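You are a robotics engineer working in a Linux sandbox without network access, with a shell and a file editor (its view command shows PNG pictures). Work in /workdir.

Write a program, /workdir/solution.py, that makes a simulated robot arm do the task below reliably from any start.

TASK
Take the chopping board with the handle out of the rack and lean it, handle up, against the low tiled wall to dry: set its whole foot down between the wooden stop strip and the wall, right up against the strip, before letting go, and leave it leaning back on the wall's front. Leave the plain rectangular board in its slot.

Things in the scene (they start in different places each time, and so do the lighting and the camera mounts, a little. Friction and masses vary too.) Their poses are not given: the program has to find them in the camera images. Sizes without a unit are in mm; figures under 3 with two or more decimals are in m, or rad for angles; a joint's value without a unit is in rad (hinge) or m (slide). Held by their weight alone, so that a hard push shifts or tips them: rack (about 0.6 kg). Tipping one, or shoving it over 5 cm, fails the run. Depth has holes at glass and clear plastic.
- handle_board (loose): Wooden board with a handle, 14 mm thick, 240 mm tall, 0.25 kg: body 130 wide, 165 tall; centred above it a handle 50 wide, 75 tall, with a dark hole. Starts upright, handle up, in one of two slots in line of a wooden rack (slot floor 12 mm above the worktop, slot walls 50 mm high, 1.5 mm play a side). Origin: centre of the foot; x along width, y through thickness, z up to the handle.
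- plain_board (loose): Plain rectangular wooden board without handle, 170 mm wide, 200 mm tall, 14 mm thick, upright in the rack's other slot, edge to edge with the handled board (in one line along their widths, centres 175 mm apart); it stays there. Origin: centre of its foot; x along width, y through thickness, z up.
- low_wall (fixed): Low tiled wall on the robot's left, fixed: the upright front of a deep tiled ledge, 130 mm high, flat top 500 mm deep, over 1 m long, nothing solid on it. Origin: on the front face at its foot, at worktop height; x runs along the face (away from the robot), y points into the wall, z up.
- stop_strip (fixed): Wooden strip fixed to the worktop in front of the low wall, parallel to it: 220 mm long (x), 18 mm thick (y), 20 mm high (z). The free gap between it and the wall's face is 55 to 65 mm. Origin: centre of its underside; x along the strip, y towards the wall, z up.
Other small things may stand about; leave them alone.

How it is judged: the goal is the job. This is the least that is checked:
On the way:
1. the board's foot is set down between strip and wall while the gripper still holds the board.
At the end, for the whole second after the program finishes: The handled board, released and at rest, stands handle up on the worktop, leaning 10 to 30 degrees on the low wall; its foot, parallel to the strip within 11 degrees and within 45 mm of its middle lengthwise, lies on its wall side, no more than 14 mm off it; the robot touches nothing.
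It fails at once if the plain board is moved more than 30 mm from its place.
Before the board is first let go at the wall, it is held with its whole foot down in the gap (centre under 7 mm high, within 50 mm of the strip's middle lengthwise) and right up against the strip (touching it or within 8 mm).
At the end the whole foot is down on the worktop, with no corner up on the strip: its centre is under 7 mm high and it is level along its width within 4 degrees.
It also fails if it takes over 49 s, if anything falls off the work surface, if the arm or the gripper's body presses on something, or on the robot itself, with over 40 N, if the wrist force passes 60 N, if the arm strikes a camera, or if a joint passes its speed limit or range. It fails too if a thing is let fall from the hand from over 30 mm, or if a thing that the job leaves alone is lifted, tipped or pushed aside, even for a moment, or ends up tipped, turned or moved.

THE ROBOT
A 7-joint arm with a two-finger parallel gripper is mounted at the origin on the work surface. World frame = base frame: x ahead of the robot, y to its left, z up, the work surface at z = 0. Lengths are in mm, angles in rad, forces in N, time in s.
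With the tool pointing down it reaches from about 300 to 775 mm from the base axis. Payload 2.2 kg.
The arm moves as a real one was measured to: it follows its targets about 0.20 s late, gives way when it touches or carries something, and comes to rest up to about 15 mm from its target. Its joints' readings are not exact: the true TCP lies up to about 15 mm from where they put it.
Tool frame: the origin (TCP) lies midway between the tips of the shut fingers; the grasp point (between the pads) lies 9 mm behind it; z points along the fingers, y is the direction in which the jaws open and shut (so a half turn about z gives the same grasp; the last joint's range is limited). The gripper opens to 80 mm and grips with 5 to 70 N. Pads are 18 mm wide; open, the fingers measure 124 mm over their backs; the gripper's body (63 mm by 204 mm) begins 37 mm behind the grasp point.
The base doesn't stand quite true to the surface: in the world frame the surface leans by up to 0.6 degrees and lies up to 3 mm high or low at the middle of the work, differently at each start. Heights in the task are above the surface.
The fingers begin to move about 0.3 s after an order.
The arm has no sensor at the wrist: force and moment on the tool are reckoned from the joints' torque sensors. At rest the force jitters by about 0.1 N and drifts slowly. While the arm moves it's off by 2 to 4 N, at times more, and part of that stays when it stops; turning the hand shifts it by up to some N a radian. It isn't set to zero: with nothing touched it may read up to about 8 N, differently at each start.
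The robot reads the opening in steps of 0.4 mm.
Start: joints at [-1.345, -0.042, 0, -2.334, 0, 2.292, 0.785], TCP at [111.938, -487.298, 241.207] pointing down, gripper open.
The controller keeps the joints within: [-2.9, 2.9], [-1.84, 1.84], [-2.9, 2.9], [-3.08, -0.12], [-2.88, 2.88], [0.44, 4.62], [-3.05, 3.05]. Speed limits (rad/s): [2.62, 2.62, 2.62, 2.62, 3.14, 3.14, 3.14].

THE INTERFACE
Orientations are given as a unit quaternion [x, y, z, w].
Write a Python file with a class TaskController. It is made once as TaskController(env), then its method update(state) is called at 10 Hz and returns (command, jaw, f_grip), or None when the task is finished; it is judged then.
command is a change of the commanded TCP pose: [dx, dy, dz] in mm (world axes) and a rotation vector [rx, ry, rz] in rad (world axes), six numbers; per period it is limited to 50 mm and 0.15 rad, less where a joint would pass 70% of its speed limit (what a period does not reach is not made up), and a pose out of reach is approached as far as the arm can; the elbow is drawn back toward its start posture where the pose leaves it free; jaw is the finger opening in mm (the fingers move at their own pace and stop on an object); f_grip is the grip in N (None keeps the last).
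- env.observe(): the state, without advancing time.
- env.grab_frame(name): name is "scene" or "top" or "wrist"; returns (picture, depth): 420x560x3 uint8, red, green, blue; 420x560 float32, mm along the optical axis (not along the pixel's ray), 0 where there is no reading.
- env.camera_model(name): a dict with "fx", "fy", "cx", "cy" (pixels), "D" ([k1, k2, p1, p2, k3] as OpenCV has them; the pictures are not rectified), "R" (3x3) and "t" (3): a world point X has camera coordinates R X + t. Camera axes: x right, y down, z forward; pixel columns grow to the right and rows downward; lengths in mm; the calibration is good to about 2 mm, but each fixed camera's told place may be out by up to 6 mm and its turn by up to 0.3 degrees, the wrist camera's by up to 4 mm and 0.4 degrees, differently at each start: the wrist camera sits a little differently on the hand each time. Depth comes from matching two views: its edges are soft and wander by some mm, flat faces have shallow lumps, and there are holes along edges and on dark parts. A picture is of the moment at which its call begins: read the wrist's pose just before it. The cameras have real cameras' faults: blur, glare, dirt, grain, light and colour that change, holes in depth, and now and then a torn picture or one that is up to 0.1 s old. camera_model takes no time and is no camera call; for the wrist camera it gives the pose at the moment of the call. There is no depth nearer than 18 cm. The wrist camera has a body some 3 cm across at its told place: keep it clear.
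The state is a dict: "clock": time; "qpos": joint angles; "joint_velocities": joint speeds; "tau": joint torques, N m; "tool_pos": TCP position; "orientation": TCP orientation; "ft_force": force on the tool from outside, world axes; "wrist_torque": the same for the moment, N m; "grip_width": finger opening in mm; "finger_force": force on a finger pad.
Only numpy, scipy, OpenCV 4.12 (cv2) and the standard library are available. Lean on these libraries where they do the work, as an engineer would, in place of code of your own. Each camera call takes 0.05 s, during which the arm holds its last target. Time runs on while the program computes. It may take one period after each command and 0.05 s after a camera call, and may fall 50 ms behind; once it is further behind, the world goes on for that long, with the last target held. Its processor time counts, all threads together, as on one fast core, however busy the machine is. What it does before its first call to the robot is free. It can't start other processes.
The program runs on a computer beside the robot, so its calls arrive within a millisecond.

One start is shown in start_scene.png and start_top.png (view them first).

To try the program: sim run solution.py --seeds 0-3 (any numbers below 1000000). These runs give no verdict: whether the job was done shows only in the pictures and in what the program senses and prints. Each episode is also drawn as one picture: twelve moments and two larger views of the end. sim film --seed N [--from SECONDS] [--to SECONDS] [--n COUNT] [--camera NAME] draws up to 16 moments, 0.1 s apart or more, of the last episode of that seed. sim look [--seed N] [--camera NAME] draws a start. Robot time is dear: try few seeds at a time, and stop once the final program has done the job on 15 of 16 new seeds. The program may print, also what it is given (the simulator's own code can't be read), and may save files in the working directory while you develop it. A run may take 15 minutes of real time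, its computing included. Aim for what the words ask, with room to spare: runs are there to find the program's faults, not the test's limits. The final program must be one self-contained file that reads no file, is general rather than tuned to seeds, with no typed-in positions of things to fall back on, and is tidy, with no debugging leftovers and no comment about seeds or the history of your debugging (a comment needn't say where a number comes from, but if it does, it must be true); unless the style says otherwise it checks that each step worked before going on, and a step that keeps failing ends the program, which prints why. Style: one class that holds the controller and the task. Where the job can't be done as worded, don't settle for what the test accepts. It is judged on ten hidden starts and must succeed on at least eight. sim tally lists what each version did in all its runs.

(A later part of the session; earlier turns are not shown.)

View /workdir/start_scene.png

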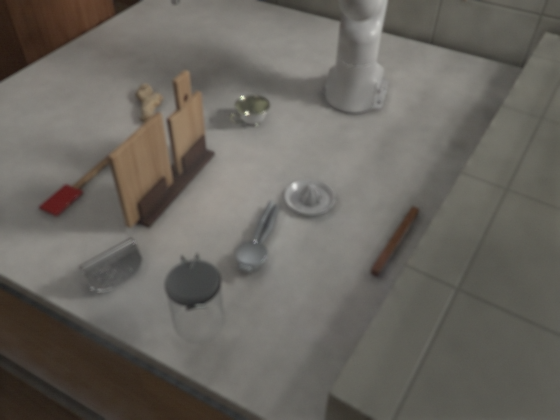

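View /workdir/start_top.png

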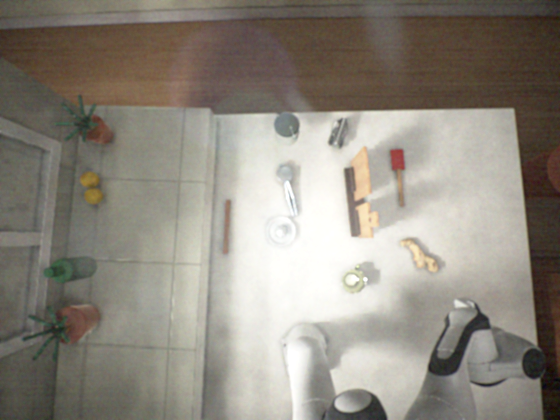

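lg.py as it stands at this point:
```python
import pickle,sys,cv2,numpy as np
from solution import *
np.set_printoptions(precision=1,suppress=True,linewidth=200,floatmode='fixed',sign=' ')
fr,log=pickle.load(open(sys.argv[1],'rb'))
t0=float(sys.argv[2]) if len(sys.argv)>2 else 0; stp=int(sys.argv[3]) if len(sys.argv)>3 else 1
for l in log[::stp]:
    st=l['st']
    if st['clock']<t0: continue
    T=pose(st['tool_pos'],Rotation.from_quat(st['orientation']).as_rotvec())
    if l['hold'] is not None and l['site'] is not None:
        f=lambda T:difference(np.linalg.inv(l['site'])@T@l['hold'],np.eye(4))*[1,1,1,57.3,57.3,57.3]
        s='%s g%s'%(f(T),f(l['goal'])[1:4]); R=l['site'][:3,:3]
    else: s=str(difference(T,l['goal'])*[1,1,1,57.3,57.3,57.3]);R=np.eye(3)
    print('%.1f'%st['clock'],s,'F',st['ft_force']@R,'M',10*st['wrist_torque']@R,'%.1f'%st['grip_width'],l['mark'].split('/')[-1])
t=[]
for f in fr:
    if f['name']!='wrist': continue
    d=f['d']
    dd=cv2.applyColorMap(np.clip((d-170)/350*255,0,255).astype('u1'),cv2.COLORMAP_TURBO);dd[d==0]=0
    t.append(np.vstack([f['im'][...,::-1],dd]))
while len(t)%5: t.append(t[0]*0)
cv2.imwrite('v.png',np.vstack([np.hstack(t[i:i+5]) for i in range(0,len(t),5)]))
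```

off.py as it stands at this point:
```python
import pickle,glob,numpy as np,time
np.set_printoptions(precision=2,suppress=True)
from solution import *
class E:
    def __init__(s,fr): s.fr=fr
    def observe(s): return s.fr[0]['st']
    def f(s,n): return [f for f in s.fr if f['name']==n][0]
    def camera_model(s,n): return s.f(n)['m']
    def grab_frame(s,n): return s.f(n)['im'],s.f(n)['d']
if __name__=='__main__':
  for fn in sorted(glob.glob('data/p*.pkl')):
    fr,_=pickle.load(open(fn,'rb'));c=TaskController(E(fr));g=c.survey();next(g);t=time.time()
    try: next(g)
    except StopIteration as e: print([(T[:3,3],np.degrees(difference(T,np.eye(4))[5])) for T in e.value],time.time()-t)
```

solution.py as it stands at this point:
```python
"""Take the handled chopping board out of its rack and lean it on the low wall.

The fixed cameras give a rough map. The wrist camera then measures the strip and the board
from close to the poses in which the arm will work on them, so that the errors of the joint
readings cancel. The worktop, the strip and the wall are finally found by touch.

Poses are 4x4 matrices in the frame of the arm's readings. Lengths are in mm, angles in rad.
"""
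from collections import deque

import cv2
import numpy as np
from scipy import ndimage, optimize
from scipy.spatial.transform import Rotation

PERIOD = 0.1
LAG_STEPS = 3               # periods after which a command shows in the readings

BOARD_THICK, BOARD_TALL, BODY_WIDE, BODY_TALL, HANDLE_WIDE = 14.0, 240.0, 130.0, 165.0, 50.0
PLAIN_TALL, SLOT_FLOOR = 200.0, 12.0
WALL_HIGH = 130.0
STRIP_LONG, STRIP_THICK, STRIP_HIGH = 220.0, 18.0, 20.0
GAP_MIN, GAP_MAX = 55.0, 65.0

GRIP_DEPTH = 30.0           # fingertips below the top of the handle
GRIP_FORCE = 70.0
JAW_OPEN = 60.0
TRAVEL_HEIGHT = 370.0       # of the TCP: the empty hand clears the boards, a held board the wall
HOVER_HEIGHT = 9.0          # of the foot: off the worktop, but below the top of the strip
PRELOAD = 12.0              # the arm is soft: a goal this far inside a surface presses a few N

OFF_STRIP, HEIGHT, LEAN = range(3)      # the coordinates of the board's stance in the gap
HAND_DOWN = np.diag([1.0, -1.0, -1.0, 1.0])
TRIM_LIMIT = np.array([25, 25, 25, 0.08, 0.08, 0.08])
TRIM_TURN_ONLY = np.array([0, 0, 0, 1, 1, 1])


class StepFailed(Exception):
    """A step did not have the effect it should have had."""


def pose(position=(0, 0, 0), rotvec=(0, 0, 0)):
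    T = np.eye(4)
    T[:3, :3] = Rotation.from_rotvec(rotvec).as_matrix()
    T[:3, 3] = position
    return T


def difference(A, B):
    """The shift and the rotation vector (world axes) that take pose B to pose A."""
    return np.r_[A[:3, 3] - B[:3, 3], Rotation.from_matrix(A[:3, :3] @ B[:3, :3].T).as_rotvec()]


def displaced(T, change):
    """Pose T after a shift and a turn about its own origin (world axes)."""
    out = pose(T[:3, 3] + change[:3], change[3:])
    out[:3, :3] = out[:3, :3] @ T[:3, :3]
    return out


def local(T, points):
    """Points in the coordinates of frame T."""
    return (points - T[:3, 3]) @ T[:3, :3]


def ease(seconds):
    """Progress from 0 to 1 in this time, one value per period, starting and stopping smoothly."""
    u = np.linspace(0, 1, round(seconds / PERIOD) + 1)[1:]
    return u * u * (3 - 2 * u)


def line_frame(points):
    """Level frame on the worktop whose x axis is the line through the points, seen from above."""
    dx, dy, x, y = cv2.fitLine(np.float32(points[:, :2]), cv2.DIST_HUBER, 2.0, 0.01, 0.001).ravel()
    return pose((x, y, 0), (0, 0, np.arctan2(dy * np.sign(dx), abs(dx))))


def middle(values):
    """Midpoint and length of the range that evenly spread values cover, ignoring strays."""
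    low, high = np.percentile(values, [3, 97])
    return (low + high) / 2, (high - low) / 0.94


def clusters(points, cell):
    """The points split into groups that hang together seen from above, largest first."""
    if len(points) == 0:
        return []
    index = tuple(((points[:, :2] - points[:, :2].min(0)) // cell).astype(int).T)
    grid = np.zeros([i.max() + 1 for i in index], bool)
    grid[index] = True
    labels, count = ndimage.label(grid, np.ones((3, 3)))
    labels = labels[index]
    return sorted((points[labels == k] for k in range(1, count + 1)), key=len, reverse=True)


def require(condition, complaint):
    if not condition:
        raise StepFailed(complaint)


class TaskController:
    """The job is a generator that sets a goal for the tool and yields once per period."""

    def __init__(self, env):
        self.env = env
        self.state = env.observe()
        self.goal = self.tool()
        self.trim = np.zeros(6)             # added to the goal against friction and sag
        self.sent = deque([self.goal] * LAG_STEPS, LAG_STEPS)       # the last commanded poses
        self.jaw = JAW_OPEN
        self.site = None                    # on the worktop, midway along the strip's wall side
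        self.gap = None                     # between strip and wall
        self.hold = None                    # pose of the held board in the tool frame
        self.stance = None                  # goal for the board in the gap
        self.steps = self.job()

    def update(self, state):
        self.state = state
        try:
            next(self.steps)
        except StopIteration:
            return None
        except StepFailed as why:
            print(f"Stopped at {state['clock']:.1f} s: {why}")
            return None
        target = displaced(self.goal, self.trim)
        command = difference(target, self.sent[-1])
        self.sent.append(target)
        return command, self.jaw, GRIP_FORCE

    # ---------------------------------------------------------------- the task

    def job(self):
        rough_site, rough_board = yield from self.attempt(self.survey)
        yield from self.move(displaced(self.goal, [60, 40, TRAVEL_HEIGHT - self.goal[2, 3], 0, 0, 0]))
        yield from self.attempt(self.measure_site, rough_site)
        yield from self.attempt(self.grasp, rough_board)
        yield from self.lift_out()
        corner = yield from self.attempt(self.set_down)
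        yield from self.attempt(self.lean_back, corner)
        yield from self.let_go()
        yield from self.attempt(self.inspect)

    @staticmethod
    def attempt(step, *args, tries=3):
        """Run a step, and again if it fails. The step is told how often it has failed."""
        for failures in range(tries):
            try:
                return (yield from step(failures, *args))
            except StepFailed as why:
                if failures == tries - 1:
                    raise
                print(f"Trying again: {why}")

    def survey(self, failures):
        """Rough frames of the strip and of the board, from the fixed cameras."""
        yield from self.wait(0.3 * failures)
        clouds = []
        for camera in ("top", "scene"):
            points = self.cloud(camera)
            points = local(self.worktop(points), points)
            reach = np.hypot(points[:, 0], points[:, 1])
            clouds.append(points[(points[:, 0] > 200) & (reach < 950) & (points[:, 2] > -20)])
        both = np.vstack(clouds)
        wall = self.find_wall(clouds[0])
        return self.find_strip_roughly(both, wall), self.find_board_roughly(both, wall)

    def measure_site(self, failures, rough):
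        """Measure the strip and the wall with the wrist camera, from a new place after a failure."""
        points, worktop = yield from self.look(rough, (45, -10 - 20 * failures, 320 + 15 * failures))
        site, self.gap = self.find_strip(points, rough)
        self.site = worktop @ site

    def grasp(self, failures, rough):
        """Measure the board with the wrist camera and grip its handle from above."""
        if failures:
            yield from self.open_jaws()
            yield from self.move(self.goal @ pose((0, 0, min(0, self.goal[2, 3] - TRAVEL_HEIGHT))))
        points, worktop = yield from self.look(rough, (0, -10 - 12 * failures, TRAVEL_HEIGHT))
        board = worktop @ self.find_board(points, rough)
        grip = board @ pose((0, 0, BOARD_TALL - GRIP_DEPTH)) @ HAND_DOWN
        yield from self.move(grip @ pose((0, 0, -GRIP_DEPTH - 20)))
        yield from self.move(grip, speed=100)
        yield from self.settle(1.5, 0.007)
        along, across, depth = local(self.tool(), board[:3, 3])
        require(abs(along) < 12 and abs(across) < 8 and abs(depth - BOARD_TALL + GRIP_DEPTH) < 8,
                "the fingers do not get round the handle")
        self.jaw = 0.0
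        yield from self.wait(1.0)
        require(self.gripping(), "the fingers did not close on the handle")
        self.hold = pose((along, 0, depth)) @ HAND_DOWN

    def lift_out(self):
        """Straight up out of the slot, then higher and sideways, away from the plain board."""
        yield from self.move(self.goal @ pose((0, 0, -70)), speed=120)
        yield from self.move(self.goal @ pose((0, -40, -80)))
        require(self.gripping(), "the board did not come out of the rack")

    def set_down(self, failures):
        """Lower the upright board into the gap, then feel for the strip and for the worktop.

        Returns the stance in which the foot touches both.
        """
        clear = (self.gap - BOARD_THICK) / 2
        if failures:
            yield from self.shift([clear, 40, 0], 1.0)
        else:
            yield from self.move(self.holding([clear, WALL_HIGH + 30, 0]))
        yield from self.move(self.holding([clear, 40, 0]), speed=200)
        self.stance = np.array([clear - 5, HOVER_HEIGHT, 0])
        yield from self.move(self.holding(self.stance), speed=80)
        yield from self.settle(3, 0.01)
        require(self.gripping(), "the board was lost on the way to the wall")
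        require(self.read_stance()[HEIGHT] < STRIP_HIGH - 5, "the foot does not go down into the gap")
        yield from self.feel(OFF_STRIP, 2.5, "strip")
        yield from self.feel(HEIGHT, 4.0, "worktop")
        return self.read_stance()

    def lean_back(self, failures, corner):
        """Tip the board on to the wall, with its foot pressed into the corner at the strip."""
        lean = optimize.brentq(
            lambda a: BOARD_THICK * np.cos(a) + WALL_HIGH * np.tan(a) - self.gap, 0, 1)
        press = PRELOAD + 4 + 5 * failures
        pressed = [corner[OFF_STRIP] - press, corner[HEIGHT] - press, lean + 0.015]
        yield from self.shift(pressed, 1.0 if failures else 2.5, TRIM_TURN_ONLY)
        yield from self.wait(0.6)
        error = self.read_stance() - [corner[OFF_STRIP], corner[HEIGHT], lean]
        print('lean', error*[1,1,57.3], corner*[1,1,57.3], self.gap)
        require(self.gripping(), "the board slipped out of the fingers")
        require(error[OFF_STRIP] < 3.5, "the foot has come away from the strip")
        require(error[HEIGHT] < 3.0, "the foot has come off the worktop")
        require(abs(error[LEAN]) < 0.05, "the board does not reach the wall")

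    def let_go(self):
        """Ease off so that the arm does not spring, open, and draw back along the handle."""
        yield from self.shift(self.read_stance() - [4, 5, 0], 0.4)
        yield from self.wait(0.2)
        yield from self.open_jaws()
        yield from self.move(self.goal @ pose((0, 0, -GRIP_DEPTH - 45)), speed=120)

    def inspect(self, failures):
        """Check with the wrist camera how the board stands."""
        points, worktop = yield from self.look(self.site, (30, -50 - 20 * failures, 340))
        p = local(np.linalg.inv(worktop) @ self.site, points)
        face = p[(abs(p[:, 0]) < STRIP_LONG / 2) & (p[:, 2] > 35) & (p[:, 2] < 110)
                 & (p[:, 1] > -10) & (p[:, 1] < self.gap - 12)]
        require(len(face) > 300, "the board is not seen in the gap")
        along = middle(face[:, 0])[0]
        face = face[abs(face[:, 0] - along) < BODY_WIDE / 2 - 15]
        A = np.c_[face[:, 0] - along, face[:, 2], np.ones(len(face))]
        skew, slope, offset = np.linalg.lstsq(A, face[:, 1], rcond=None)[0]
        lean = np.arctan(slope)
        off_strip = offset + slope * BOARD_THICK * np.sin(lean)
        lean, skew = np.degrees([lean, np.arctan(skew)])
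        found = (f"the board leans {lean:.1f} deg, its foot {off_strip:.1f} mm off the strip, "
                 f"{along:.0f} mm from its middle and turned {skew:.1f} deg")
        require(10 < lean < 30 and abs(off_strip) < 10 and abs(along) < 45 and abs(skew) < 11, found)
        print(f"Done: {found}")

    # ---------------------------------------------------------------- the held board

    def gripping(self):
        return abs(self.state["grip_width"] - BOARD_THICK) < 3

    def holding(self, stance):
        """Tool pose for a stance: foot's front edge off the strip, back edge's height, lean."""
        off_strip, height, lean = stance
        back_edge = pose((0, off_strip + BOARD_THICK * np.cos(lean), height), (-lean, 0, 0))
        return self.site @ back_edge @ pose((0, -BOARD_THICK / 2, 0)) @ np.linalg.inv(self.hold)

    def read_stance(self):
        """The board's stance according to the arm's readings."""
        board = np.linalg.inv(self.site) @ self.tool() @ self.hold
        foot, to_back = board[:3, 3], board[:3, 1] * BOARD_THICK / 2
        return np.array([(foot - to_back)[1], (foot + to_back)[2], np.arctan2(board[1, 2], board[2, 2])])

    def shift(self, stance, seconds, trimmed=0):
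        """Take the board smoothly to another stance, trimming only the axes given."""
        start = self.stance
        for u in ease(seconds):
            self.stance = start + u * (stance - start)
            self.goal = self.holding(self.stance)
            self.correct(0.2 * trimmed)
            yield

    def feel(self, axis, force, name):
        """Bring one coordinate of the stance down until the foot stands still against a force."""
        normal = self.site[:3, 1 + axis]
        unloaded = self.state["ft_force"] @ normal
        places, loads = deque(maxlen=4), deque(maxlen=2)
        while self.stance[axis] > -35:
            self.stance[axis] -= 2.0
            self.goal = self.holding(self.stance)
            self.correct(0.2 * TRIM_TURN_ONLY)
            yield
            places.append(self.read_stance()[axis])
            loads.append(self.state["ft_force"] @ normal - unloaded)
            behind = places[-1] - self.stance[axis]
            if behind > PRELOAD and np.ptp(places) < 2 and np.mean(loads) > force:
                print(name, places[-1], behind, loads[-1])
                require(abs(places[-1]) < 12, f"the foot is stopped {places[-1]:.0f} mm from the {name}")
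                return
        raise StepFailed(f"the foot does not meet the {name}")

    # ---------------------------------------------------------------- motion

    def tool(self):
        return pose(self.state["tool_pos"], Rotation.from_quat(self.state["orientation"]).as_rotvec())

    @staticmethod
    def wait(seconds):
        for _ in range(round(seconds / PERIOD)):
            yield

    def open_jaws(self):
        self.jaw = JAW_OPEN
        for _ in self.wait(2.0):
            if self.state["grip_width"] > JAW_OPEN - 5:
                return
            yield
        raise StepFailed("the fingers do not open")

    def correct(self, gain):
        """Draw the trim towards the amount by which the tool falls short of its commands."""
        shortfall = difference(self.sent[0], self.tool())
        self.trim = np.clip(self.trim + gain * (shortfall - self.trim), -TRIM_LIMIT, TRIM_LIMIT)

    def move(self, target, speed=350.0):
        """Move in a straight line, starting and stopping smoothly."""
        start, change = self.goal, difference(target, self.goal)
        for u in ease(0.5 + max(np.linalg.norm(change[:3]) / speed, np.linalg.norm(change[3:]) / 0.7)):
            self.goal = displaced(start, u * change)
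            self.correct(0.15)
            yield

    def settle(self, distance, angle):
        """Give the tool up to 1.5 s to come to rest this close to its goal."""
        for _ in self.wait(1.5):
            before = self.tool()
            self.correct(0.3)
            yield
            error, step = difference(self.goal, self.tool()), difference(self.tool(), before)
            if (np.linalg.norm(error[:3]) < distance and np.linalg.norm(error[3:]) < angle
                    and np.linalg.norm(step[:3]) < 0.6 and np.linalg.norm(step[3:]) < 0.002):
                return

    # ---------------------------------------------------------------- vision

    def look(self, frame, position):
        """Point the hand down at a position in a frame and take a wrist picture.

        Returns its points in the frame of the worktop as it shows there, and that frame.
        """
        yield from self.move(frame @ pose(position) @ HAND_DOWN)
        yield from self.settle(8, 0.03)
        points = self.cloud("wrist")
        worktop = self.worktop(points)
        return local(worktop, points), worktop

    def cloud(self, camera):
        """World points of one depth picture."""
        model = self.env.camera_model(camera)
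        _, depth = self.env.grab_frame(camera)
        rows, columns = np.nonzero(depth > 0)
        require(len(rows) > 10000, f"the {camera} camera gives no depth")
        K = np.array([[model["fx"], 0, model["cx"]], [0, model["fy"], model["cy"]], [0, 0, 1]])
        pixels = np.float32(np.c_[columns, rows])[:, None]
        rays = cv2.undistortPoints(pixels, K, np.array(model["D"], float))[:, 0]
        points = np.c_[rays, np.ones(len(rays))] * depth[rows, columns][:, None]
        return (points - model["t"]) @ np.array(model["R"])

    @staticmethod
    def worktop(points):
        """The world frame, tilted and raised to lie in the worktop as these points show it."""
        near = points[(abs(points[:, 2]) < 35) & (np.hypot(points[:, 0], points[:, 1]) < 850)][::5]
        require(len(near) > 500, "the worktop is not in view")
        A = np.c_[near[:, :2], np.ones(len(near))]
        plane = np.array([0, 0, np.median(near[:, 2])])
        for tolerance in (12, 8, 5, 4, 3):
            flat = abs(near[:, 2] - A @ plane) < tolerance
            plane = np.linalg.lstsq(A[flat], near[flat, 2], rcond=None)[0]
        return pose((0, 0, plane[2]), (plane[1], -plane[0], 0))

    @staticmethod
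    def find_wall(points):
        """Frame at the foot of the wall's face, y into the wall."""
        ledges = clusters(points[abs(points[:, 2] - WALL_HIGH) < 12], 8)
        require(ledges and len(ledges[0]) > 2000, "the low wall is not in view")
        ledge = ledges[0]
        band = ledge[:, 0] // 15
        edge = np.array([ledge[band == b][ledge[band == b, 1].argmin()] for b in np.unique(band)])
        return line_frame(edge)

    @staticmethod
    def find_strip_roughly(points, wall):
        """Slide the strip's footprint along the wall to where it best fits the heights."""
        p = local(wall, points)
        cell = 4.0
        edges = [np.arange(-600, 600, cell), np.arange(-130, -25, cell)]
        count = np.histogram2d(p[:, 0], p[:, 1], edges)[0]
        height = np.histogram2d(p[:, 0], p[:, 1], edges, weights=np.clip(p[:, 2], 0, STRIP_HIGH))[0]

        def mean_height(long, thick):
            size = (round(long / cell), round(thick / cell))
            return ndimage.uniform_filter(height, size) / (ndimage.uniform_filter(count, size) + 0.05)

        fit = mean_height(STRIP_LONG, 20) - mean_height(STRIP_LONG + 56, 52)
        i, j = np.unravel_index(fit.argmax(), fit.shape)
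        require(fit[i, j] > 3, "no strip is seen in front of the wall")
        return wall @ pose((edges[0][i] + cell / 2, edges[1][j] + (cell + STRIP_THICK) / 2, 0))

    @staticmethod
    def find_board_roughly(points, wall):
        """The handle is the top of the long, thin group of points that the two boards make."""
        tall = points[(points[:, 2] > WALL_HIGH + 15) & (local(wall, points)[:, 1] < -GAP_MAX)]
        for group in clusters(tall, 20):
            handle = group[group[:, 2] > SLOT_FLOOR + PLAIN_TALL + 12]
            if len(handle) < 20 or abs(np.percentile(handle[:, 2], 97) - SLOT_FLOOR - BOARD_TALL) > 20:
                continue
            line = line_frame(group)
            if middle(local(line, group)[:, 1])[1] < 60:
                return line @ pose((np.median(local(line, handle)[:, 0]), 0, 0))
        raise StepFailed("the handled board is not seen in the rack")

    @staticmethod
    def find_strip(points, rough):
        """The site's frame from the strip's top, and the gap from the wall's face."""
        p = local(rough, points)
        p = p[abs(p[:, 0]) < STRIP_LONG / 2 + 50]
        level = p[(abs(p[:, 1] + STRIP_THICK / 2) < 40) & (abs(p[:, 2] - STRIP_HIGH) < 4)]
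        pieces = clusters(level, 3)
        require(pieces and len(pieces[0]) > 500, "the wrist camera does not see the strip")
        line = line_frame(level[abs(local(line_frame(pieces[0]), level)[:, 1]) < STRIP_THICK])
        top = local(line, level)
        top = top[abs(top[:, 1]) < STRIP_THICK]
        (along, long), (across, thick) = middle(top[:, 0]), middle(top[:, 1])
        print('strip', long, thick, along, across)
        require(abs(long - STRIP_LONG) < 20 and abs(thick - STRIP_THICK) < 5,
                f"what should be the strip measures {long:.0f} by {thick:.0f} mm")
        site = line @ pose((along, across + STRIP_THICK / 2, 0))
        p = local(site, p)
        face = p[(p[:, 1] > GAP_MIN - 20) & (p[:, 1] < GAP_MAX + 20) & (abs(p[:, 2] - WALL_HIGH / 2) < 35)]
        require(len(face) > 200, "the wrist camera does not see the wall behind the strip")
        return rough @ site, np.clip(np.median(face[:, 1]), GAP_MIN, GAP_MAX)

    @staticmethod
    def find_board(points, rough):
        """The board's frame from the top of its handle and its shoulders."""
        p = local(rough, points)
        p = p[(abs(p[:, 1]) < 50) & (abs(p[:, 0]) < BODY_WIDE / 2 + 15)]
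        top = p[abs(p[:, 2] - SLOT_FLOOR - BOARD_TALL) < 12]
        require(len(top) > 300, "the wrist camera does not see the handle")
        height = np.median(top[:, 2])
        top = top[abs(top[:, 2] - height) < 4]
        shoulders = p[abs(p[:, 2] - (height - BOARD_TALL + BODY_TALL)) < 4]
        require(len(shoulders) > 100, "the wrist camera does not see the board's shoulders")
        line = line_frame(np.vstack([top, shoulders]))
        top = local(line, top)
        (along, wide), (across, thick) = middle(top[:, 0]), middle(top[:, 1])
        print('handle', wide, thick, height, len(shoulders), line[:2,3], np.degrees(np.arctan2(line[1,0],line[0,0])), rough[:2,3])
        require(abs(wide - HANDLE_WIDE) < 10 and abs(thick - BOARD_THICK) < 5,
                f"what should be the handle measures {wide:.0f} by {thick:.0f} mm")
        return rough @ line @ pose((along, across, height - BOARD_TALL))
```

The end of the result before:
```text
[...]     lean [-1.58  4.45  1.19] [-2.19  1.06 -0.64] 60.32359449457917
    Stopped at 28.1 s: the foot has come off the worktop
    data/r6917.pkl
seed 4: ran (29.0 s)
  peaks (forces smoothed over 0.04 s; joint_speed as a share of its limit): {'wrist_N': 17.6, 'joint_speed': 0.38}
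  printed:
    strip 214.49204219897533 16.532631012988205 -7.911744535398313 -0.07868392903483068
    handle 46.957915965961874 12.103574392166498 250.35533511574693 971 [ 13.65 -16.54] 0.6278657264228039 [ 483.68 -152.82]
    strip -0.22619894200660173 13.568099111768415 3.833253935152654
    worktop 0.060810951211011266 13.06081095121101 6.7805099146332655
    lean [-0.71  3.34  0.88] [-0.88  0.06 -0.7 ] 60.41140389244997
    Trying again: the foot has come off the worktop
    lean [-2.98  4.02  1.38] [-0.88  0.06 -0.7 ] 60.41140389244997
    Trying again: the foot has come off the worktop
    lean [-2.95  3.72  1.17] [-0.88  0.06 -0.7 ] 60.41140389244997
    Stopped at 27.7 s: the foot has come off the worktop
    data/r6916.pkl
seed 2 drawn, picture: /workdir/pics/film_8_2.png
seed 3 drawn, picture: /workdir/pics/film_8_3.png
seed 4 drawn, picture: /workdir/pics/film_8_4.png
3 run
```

```bash
cd /workdir; python3 lg.py data/r6917.pkl 7 2
```

```text
7.2 [13.3 46.6 -3.6  1.4  0.2 -0.2] F [ 0.3  0.6 -0.5] M [-0.1  0.2  0.5] 60.1 move
7.3 [-1.0 18.3 -0.9  2.1 -0.5 -0.4] F [-0.8 -0.8 -0.6] M [-1.3  1.1  0.0] 60.1 settle
7.5 [-6.2  7.0  0.1  1.8 -0.7 -0.3] F [ 0.0 -0.6 -0.7] M [-0.9  0.7 -0.1] 60.1 settle
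7.8 [-6.3  6.4  0.1  1.2 -0.6  0.1] F [ 0.6  0.2  0.0] M [-0.1 -0.2  0.1] 60.1 settle
8.0 [-6.6  5.4  0.4  0.7 -0.5  0.2] F [ 1.0  0.2  0.1] M [-0.0 -0.5  0.2] 60.1 settle
8.2 [-6.9  3.8  0.2  0.4 -0.4  0.0] F [-0.2  0.1 -0.5] M [ 0.0  0.5  0.0] 60.1 settle
8.3 [-7.0  2.7 -1.3  0.2 -0.1 -0.0] F [-0.0 -0.6 -0.2] M [-0.4  0.3 -0.3] 60.1 settle
8.6 [-5.5  1.7 -1.8  0.1 -0.0  0.0] F [-1.0 -0.0 -1.4] M [ 0.2  1.2 -0.1] 60.1 settle
8.8 [-2.9  0.6 -1.1 -0.1 -0.0  0.0] F [-1.2  2.1 -0.6] M [ 1.5  1.1  0.7] 60.1 settle
9.0 [ 1.4  0.1 14.4 -0.2  0.1 -0.3] F [ 0.0  1.6 -0.6] M [ 1.2  0.3  0.6] 60.1 move
9.2 [ 7.0  0.6 44.4  0.0  0.5 -0.8] F [-1.8  0.9  1.0] M [ 0.7  1.1  0.2] 60.1 move
9.4 [12.6 -0.1 55.4  0.2  0.6 -1.0] F [ 0.6 -0.6  0.2] M [-0.2 -0.2 -0.1] 60.1 move
9.6 [10.3 -0.8 33.0  0.2  0.6 -0.8] F [-0.7  0.6  0.3] M [ 0.6  0.3  0.2] 60.1 move
9.8 [ 4.3 -0.8 10.5  0.2  0.7 -0.3] F [-0.2  0.4 -0.4] M [ 0.5  0.2  0.1] 60.1 move
10.0 [ 2.0 -0.3 15.5  0.1  0.5 -0.1] F [ 0.0  0.6  1.7] M [ 0.5 -0.5  0.2] 60.1 move
10.2 [ 1.0  0.1 24.0 -0.0  0.0 -0.0] F [-0.4 -0.5  0.6] M [ 0.0  0.4 -0.2] 60.1 move
10.4 [-0.2  0.1 22.9 -0.1 -0.1 -0.0] F [-1.0  1.5 -1.2] M [ 1.4  1.4  0.5] 60.1 move
10.6 [-0.6 -0.1 12.9 -0.2 -0.0  0.0] F [-0.8  1.1 -0.6] M [ 1.0  1.0  0.4] 60.1 move
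10.8 [-0.3 -0.4  2.6 -0.2  0.2  0.0] F [-0.0 -0.3  0.2] M [ 0.0  0.1 -0.1] 60.1 settle
11.0 [ 0.2 -0.7 -0.1 -0.3  0.2  0.1] F [-0.4  0.6  1.0] M [ 0.6  0.2  0.2] 60.1 settle
11.2 [ 0.4 -0.9 -0.0 -0.3  0.1  0.1] F [-0.2  0.6  0.9] M [ 0.7 -0.0  0.2] 60.1 wait
11.4 [ 0.4 -1.0 -0.0 -0.3  0.1  0.1] F [-0.5  0.5  0.5] M [ 0.7  0.4  0.1] 60.1 wait
11.6 [ 0.4 -1.1  0.0 -0.4  0.1  0.1] F [-0.8  0.6  0.2] M [ 0.7  0.7  0.2] 44.5 wait
11.8 [ 0.4 -1.1  0.0 -0.4  0.1  0.2] F [-0.9  1.1  0.2] M [ 2.1  0.6  0.2] 24.2 wait
12.0 [ 0.6 -0.5  0.0 -0.4  0.2  0.3] F [-0.7  1.1  0.2] M [ 1.2  1.4  0.4] 13.6 wait
12.2 [-169.5 -424.6    8.5   -0.7    1.1   -2.6] g[-422.2   14.6   -0.2] F [-0.2  1.5 -0.5] M [ 2.9  0.3  0.5] 13.6 move
12.4 [-169.5 -424.7    8.5   -0.7    1.1   -2.6] g[-422.2   29.5   -0.2] F [-0.1  1.1 -0.4] M [ 2.6  0.2  0.2] 13.6 move
12.6 [-168.6 -424.9   10.1   -0.8    0.9   -2.6] g[-422.1   48.3   -0.2] F [ 0.5  1.8 -3.9] M [ 3.3 -0.1  0.7] 13.6 move
12.8 [-167.8 -425.4   24.3   -0.8    0.9   -2.6] g[-422.0   65.7   -0.2] F [-2.1  1.1 -1.7] M [ 2.2  1.1  0.2] 13.6 move
13.0 [-166.5 -426.4   47.8   -0.9    0.8   -2.7] g[-422.0   76.9   -0.2] F [-1.7  0.5 -3.3] M [ 1.8  1.7 -0.0] 13.6 move
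13.2 [-166.3 -427.0   67.2   -1.0    0.6   -2.7] g[-420.2   81.9   -0.2] F [ 0.4  0.2 -2.2] M [ 0.7  0.2  0.1] 13.6 move
13.4 [-167.4 -426.6   76.3   -1.0    0.6   -2.7] g[-409.2  103.8   -0.2] F [-0.0  0.4 -4.2] M [ 0.7  1.0  0.2] 13.6 move
13.6 [-169.2 -421.3   87.7   -1.0    1.1   -2.2] g[-394.5  133.1   -0.2] F [ 0.4 -0.8 -5.5] M [-0.1  0.8 -0.2] 13.6 move
13.8 [-167.3 -409.5  114.5   -0.8    1.2   -1.6] g[-383.4  154.9   -0.2] F [-0.5  1.5 -1.2] M [ 1.1 -0.2  0.6] 13.6 move
14.0 [-164.8 -396.0  144.5   -0.8    0.8   -1.6] g[-378.0  158.3   -0.2] F [ 0.7  0.9 -1.9] M [ 1.2 -0.2  0.3] 13.6 move
14.2 [-163.4 -386.8  159.2   -0.8    0.5   -1.9] g[-351.2  158.4   -0.2] F [ 0.4  0.5 -1.4] M [ 0.4  0.2  0.4] 13.6 move
14.4 [-159.5 -369.9  159.9   -0.6    0.4   -2.1] g[-304.0  158.6   -0.2] F [-0.7 -2.5 -3.1] M [-2.1  1.4 -0.6] 13.6 move
14.6 [-147.6 -329.7  161.4   -0.6    0.2   -2.0] g[-243.3  158.9   -0.2] F [-1.0 -0.1 -3.0] M [-0.2  1.5  0.2] 13.6 move
14.8 [-128.1 -273.8  163.0   -0.7    0.1   -1.6] g[-175.8  159.1   -0.1] F [-0.4 -0.6 -2.8] M [-0.1  1.0 -0.2] 13.6 move
15.0 [-104.0 -209.2  163.9   -0.6   -0.1   -1.3] g[-108.3  159.4   -0.1] F [-0.8 -1.5 -3.3] M [-0.9  1.4 -0.6] 13.6 move
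15.2 [ -77.3 -134.9  164.1    0.9   -0.2   -1.1] g[-47.5 159.7  -0.0] F [-1.7 -0.4  0.3] M [-0.1  0.7 -0.4] 13.6 move
15.4 [-49.0 -69.1 163.3   1.5  -0.5  -0.7] g[ -0.4 159.9  -0.0] F [ 0.2 -0.5 -3.7] M [-0.3  0.6 -0.4] 13.6 move
15.6 [-26.8 -17.8 161.5   1.4  -0.1  -0.3] g[ 26.5 160.0  -0.0] F [-1.4  2.2 -0.6] M [ 1.3  0.3  0.5] 13.6 move
15.8 [-10.6  18.9 158.9   1.2   0.4  -0.0] g[ 30.2 157.2  -0.0] F [ 0.3 -0.4  0.3] M [-0.1 -1.4 -0.6] 13.6 move
16.0 [ -0.4  33.5 155.1   1.1   0.8  -0.1] g[ 30.2 138.1  -0.0] F [ 0.3  0.1 -2.1] M [ 0.2 -0.4 -0.2] 13.6 move
16.2 [  1.8  31.4 145.8   0.7   1.2  -0.3] g[ 30.2 108.2  -0.0] F [-0.3  0.2 -1.1] M [-0.2 -0.6  0.1] 13.6 move
16.4 [  2.9  30.7 126.4   0.3   1.5  -0.4] g[30.2 76.1 -0.0] F [-0.2 -0.2 -0.5] M [-0.3 -0.7 -0.1] 13.6 move
16.6 [ 3.4 32.4 93.5  0.2  1.3 -0.3] g[30.2 50.5 -0.0] F [-1.3  1.1 -3.6] M [ 0.9  0.8  0.2] 13.6 move
16.8 [ 1.8 32.0 61.4  0.1  1.2 -0.2] g[30.2 40.0 -0.0] F [-1.1 -0.4 -4.0] M [ 0.0  0.8 -0.3] 13.6 move
17.0 [ 0.4 30.5 42.6 -0.1  1.0 -0.2] g[29.5 36.1 -0.0] F [ 0.3  1.0 -2.6] M [ 0.8 -0.5  0.4] 13.6 move
17.2 [ 1.7 29.7 37.8 -0.2  0.6 -0.1] g[28.1 27.1 -0.0] F [ 1.4  1.9 -0.9] M [ 1.4 -1.5  0.8] 13.6 move
17.4 [ 3.1 28.1 32.3 -0.3  0.2 -0.2] g[26.5 17.0 -0.0] F [-1.7  2.1 -0.3] M [ 1.6  0.3  0.6] 13.6 move
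17.6 [ 2.5 24.7 23.5 -0.5 -0.1 -0.2] g[25.3 10.1 -0.0] F [ 0.5 -0.1 -1.9] M [ 0.3 -0.3 -0.0] 13.6 move
17.8 [ 1.6 21.6 15.4 -0.7 -0.2 -0.3] g[25.2  9.0 -0.0] F [ 0.3  0.6 -1.8] M [ 0.7 -0.2  0.3] 13.6 settle
18.0 [ 1.5 20.1 11.0 -0.8 -0.3 -0.3] g[25.2  9.0 -0.0] F [ 0.3  0.9 -1.9] M [ 1.1  0.0  0.4] 13.6 settle
18.2 [ 2.2 19.9 10.4 -0.9 -0.5 -0.3] g[25.2  9.0 -0.0] F [ 0.9 -0.9 -1.5] M [-0.0 -0.5 -0.4] 13.6 settle
18.4 [ 2.7 19.8 10.3 -1.0 -0.6 -0.3] g[25.2  9.0 -0.0] F [ 1.5 -1.5 -1.4] M [-0.5 -0.9 -0.4] 13.6 settle
18.6 [ 1.9 21.3  9.8 -0.8 -0.5 -0.5] g[25.2  9.0 -0.0] F [ 1.4 -1.2 -2.0] M [-0.3 -0.6 -0.3] 13.6 settle
18.8 [ 1.0 22.9  9.3 -0.5 -0.3 -0.4] g[25.2  9.0 -0.0] F [ 1.3  0.2 -2.5] M [ 0.6 -0.5  0.2] 13.6 settle
19.0 [ 0.4 23.7  9.1 -0.3 -0.1 -0.3] g[25.2  9.0 -0.0] F [ 0.8  0.1 -2.6] M [ 0.4 -0.1  0.1] 13.6 settle
19.2 [ 0.1 24.3  9.0 -0.1 -0.1 -0.1] g[21.2  9.0 -0.0] F [ 0.6 -0.0 -2.5] M [ 0.3 -0.1 -0.0] 13.6 feel
19.4 [ 0.6 23.1  8.6 -0.1 -0.0 -0.1] g[17.2  9.0 -0.0] F [-0.2 -0.7 -1.4] M [-0.1  0.1 -0.3] 13.6 feel
19.6 [ 1.7 19.5  7.3 -0.1  0.0 -0.0] g[13.2  9.0 -0.0] F [-0.8 -1.1 -2.9] M [-0.4  1.0 -0.4] 13.6 feel
19.8 [ 2.6 16.1  5.8 -0.0  0.1 -0.0] g[ 9.2  9.0 -0.0] F [-0.1  0.8 -2.3] M [ 0.8  0.2  0.3] 13.6 feel
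20.0 [ 3.6 12.9  4.4 -0.0  0.1 -0.0] g[ 5.2  9.0 -0.0] F [ 0.6  2.6 -0.3] M [ 1.7 -1.0  1.1] 13.6 feel
20.2 [ 4.5  9.6  3.0 -0.0  0.1  0.0] g[ 1.2  9.0 -0.0] F [-1.2 -0.0 -1.1] M [ 0.1  0.4 -0.1] 13.6 feel
20.4 [ 5.2  7.0  2.3  0.0  0.1  0.0] g[-2.8  9.0 -0.0] F [-2.3  2.1 -2.4] M [ 4.1  1.9  0.7] 13.6 feel
20.6 [ 5.1  6.4  2.5  0.3  0.0  0.1] g[-6.8  9.0 -0.0] F [-0.8  2.3 -3.3] M [ 6.6  1.2  0.5] 13.6 feel
20.8 [ 5.2  5.5  2.7  0.5 -0.0  0.1] g[-8.8  7.0 -0.0] F [-1.3  2.9 -3.3] M [ 10.0   1.5   0.4] 13.6 feel
21.0 [ 5.3  4.9  2.7  0.6 -0.1  0.1] g[-8.8  3.0 -0.0] F [-0.1  3.6 -2.4] M [ 12.2   1.2   0.6] 13.6 feel
21.2 [ 5.2  4.9  1.6  0.7 -0.2  0.1] g[-8.8 -1.0 -0.0] F [-0.1  3.6 -1.3] M [ 12.5   0.2   0.4] 13.6 feel
21.4 [ 5.9  4.9  1.2  0.7 -0.3  0.1] g[-8.8 -5.0 -0.0] F [-0.1  2.4  1.7] M [ 11.7   0.8   0.4] 13.6 feel
21.6 [ 6.3  4.9  1.1  0.7 -0.4  0.1] g[-8.8 -9.0 -0.0] F [-0.2  2.4  3.2] M [ 11.7   1.1   0.4] 13.6 feel
21.8 [ 6.6  4.8  1.0  0.6 -0.4  0.1] g[ -8.8 -11.0  -0.1] F [ 0.5  2.6  5.2] M [ 12.1   0.8   0.7] 13.6 shift
22.0 [ 6.8  4.7  0.9  0.6 -0.5  0.1] g[ -8.9 -11.1  -0.8] F [ 0.9  2.8  5.8] M [ 12.5   0.2   0.7] 13.6 shift
22.2 [ 6.7  5.0  0.9  0.5 -0.5  0.2] g[ -9.1 -11.1  -2.2] F [ 1.6  2.1  8.1] M [10.7 -1.5 -0.3] 13.6 shift
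22.4 [ 6.3  6.6  1.3  0.3 -0.7  0.4] g[ -9.3 -11.3  -4.0] F [ 1.2  2.0  7.5] M [ 6.1 -1.2 -0.6] 13.6 shift
22.6 [ 2.5  5.7  1.6 -1.0 -0.5  0.3] g[ -9.6 -11.4  -6.1] F [ 1.3  0.9  4.8] M [ 7.7 -2.3 -1.4] 13.6 shift
22.8 [-0.5  5.2  2.0 -3.4 -0.3  0.3] g[ -9.9 -11.6  -8.5] F [ 1.5  3.5  4.1] M [10.6 -2.5 -0.3] 13.6 shift
23.0 [-1.2  5.0  2.8 -5.9 -0.2  0.3] g[-10.2 -11.7 -11.0] F [ 3.2  1.8  5.2] M [10.6 -4.2 -0.7] 13.6 shift
23.2 [-1.5  4.9  3.6 -8.6 -0.1  0.3] g[-10.6 -11.9 -13.5] F [ 3.1  4.7  6.3] M [13.1 -4.4  0.5] 13.6 shift
23.4 [ -1.6   4.8   4.4 -11.2  -0.0   0.2] g[-10.9 -12.1 -15.8] F [ 1.5  1.9  5.0] M [12.3 -2.7 -0.9] 13.6 shift
23.6 [ -1.7   4.9   5.2 -13.7  -0.0   0.2] g[-11.2 -12.2 -17.8] F [ 2.5  3.5  6.7] M [13.6 -3.6 -0.1] 13.6 shift
23.8 [ -1.6   5.0   6.0 -16.0   0.0   0.2] g[-11.4 -12.3 -19.4] F [ 0.8  4.4  8.3] M [14.0 -2.7 -0.3] 13.6 shift
24.0 [ -1.5   5.1   6.6 -18.0   0.0   0.2] g[-11.6 -12.4 -20.4] F [ 1.8  4.8  9.4] M [13.9 -3.1  0.1] 13.6 shift
24.2 [ -1.3   5.3   7.0 -19.4   0.1   0.2] g[-11.6 -12.5 -20.8] F [-0.3  5.8  9.5] M [14.3 -1.1 -0.4] 13.6 shift
24.4 [ -1.2   5.6   7.2 -20.3   0.1   0.1] g[-11.6 -12.5 -20.8] F [ 0.5  6.7  9.8] M [14.4 -0.7 -0.0] 13.6 wait
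24.6 [ -1.0   5.3   7.4 -20.6   0.1   0.1] g[-11.6 -12.5 -20.8] F [ 0.5  5.7  9.7] M [14.5  0.5 -0.7] 13.6 wait
24.8 [ -0.7   5.1   7.5 -20.7   0.0   0.2] g[-11.6 -12.5 -20.8] F [-0.0  5.8  8.9] M [15.5  1.5 -1.0] 13.6 wait
25.0 [ -0.4   4.8   7.7 -20.8  -0.1   0.2] g[-12.2 -13.0 -20.8] F [-0.1  6.6  8.9] M [16.8  1.8 -0.8] 13.6 shift
25.2 [ -0.2   4.5   7.8 -20.9  -0.1   0.2] g[-13.4 -14.2 -20.8] F [-0.4  7.4  9.4] M [17.9  2.2 -0.8] 13.6 shift
25.4 [  0.0   4.1   7.9 -21.0  -0.2   0.2] g[-14.9 -15.7 -20.8] F [-0.7  7.6  9.7] M [18.8  3.1 -1.0] 13.6 shift
25.6 [  0.2   3.8   8.0 -21.1  -0.2   0.2] g[-16.1 -16.9 -20.8] F [-1.0  7.9  9.7] M [19.7  4.3 -1.3] 13.6 shift
25.8 [  0.4   3.6   8.1 -21.1  -0.2   0.2] g[-16.6 -17.5 -20.8] F [-1.4  8.2 10.7] M [20.1  5.1 -1.5] 13.6 shift
26.0 [  0.5   3.4   8.1 -21.1  -0.2   0.2] g[-16.6 -17.5 -20.8] F [-1.4  8.3 10.5] M [20.6  5.7 -1.6] 13.6 wait
26.2 [  0.6   3.3   8.2 -21.2  -0.3   0.2] g[-16.6 -17.5 -20.8] F [-1.4  8.6 10.5] M [21.2  5.7 -1.5] 13.6 wait
26.4 [  0.7   3.1   8.2 -21.2  -0.3   0.2] g[-16.6 -17.5 -20.8] F [-1.5  8.7 10.5] M [21.6  5.7 -1.5] 13.6 wait
26.6 [  0.8   3.0   8.3 -21.3  -0.3   0.2] g[-17.2 -18.0 -20.8] F [-1.2  9.0 10.5] M [22.1  5.6 -1.3] 13.6 shift
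26.8 [  0.9   2.8   8.3 -21.3  -0.3   0.2] g[-18.4 -19.2 -20.8] F [-1.5  8.7 10.6] M [22.2  6.4 -1.7] 13.6 shift
27.0 [  1.0   2.7   8.3 -21.3  -0.3   0.2] g[-19.9 -20.7 -20.8] F [-1.6  9.0 11.2] M [22.5  7.0 -1.7] 13.6 shift
27.2 [  0.9   2.6   8.3 -21.2  -0.3   0.1] g[-21.1 -21.9 -20.8] F [-1.8  8.9 12.5] M [21.9  7.5 -1.8] 13.6 shift
27.4 [  0.7   2.7   8.2 -21.2  -0.3   0.0] g[-21.6 -22.5 -20.8] F [-2.3  9.1 13.9] M [21.3  8.3 -2.0] 13.6 shift
27.6 [  0.6   2.7   8.1 -21.2  -0.2  -0.0] g[-21.6 -22.5 -20.8] F [-2.8  9.4 14.5] M [21.1  8.8 -1.9] 13.6 wait
27.8 [  0.5   2.8   8.0 -21.1  -0.2  -0.0] g[-21.6 -22.5 -20.8] F [-2.8  9.2 14.7] M [20.8  8.8 -2.0] 13.6 wait
28.0 [  0.5   2.8   8.1 -21.1  -0.2  -0.0] g[-21.6 -22.5 -20.8] F [-2.8  8.8 14.8] M [20.5  8.8 -2.0] 13.6 wait
```

```bash
cd /workdir; cat > chk.py <<'E'
import sys
from off import *
for fn in sys.argv[1:]:
    fr,log=pickle.load(open(fn,'rb'))
    L=[l for l in log if l['hold'] is not None and l['site'] is not None][-1]
    for f in fr:
        if f['name']!='wrist' or f['st']['grip_width']>16: continue
        c=TaskController(E([f]));c.site=L['site'];c.hold=L['hold']
        a=c.read_stance()*[1,1,57.3]
        if abs(a[0])>50: continue
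        P=c.cloud('wrist');W=c.worktop(P)
        S=np.linalg.inv(W)@c.site; yaw=np.arctan2(S[1,0],S[0,0]); S=W@pose((S[0,3],S[1,3],0),(0,0,yaw))
        p=local(S,P);t=p[(abs(p[:,2]-20)<4)&(abs(p[:,1]+9)<20)&(p[:,0]>65)&(p[:,0]<105)]
        m=middle(t[:,1]);c.site=S@pose((0,m[0]+9,0))
        print(fn,f['st']['clock'],a,c.read_stance()*[1,1,57.3],m,len(t))
E
python3 chk.py data/r4558.pkl data/r4559.pkl
```

```text
data/r4558.pkl 20.55 [19.07 24.06  0.46] [14.53 22.63  0.73] (np.float64(-4.342007024799499), np.float64(16.899459068194044)) 1276
data/r4558.pkl 29.4 [ 0.55  5.42 -0.82] [-4.07  4.35 -0.56] (np.float64(-4.360988662979087), np.float64(17.350371239493086)) 1489
data/r4558.pkl 33.25 [ 5.89  3.34 17.23] [ 0.53 -0.02 17.6 ] (np.float64(-3.597891066914217), np.float64(17.587526375930253)) 1441
data/r4559.pkl 23.4083 [20.67 25.38  0.48] [15.96 23.95  0.76] (np.float64(-4.165847642745553), np.float64(16.788650396316495)) 1212
data/r4559.pkl 32.5583 [-1.58  6.48 -0.32] [-6.87  5.41 -0.02] (np.float64(-3.6718365119632015), np.float64(16.848045289283498)) 1469
data/r4559.pkl 36.4083 [ 2.32  3.6  19.79] [-3.94  1.27 20.22] (np.float64(-2.6778287195034527), np.float64(17.156867648714204)) 1370
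```

```bash
cd /workdir; python3 - <<'E'
s=open('solution.py').read()
s=s.replace("press = PRELOAD + 4 + 5 * failures","press = PRELOAD + 5 * failures").replace("lean + 0.015]","lean + 0.03]")
s=s.replace('''        require(error[HEIGHT] < 3.0, "the foot has come off the worktop")
        require(abs(error[LEAN]) < 0.05,''','''        require(error[HEIGHT] < 7 and self.load(HEIGHT) > 2, "the foot has come off the worktop")
        require(abs(error[LEAN]) < 0.06,''')
s=s.replace("corner*[1,1,57.3], self.gap)","corner*[1,1,57.3], self.gap, self.load(0), self.load(1))")
s=s.replace('''        yield from self.feel(OFF_STRIP, 2.5''','''        self.unloaded = self.state["ft_force"]
        yield from self.feel(OFF_STRIP, 2.5''')
s=s.replace('''        normal = self.site[:3, 1 + axis]
        unloaded = self.state["ft_force"] @ normal
''','').replace('self.state["ft_force"] @ normal - unloaded','self.load(axis)')
s=s.replace('''    def shift(self''','''    def load(self, axis):
        """Contact force that pushes the board off the strip (OFF_STRIP) or up (HEIGHT)."""
        return (self.state["ft_force"] - self.unloaded) @ self.site[:3, 1 + axis]

    def shift(self''')
s=s.replace('''        self.steps = self.job()''','''        self.unloaded = None                # force reading with the board hanging free there
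        self.steps = self.job()''')
open('solution.py','w').write(s)
E
cat solution.py devtail.py > dev.py; sim run dev.py --seeds 4-7
```

```text
seed 4: ran (30.45 s)
  peaks (forces smoothed over 0.04 s; joint_speed as a share of its limit): {'wrist_N': 8.0, 'joint_speed': 0.38}
  printed:
    strip 214.49204219897533 16.532631012988205 -7.911744535398313 -0.07868392903483068
    handle 46.957915965961874 12.103574392166498 250.35533511574693 971 [ 13.65 -16.54] 0.6278657264228039 [ 483.68 -152.82]
    strip -0.22619894200660173 13.568099111768415 3.8332539351526544
    worktop 0.060810951211011266 13.06081095121101 6.342430037650921
    lean [-1.94  4.05  1.95] [-0.88  0.06 -0.7 ] 60.41140389244997 4.600035821834044 10.390419790681806
    Done: the board leans 20.4 deg, its foot -0.8 mm off the strip, -3 mm from its middle and turned -0.1 deg
    data/r9154.pkl
seed 5: ran (30.5 s, 0.05 s of it while the program computed)
  peaks (forces smoothed over 0.04 s; joint_speed as a share of its limit): {'wrist_N': 8.92, 'joint_speed': 0.37}
  printed:
    strip 208.67577554362416 17.250878972595558 -11.997743581440403 -0.47185594889625593
    handle 47.05050922668196 12.315052302277174 250.84980259648094 969 [ 16.91 -16.59] 1.028296505489644 [607.54 -91.44]
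    strip -2.1140020626776126 17.570931138459855 5.7708188532646325
    worktop 0.4722893259363723 15.472289325936373 5.497124549228764
    lean [1.01 3.46 1.95] [-3.29  0.47 -0.55] 60.63013359772506 4.645456394152316 7.243101987087314
    Done: the board leans 20.2 deg, its foot 0.2 mm off the strip, -1 mm from its middle and turned -0.9 deg
    data/r9158.pkl
seed 6: ran (31.51 s, 0.06 s of it while the program computed)
  peaks (forces smoothed over 0.04 s; joint_speed as a share of its limit): {'wrist_N': 9.16, 'joint_speed': 0.39}
  printed:
    strip 215.34400848837987 16.451288990037288 -7.964283800147776 0.003778723816493912
    handle 46.94935967346692 12.202269125989636 251.34409112382633 953 [  1.33 -19.92] 0.649036591446346 [ 652.41 -207.7 ]
    strip -0.9549250893790475 22.01735214998922 2.8432937238291434
    worktop 0.05301997807937692 13.053019978079377 4.8410964965464505
    lean [1.02 4.34 2.03] [-1.81  0.05 -0.89] 58.05544552126346 3.796991387472715 9.995608599438292
    Done: the board leans 18.7 deg, its foot -0.3 mm off the strip, 2 mm from its middle and turned 0.3 deg
    data/r9156.pkl
seed 7: ran (30.7 s, 0.05 s of it while the program computed)
  peaks (forces smoothed over 0.04 s; joint_speed as a share of its limit): {'wrist_N': 8.61, 'joint_speed': 0.39}
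  printed:
    strip 213.14684622445805 16.393145485552573 -8.654599303805256 -0.15176220481285885
    handle 46.94357258768018 12.265339529114131 250.51113933631726 991 [ 17.26 -18.06] 0.4275645059575091 [ 476.92 -155.31]
    strip -3.07822698526162 13.150397498438378 4.496651983833164
    worktop 0.5724572865668196 13.57245728656682 5.367087554411842
    lean [1.   2.85 1.74] [-3.97  0.57 -0.5 ] 55.5427510326 5.969343166117991 7.457885437128058
    Done: the board leans 17.9 deg, its foot -0.2 mm off the strip, 1 mm from its middle and turned 0.1 deg
    data/r9159.pkl
seed 4 drawn, picture: /workdir/pics/film_12_4.png
seed 5 drawn, picture: /workdir/pics/film_12_5.png
seed 6 drawn, picture: /workdir/pics/film_12_6.png
seed 7 drawn, picture: /workdir/pics/film_12_7.png
4 run
```

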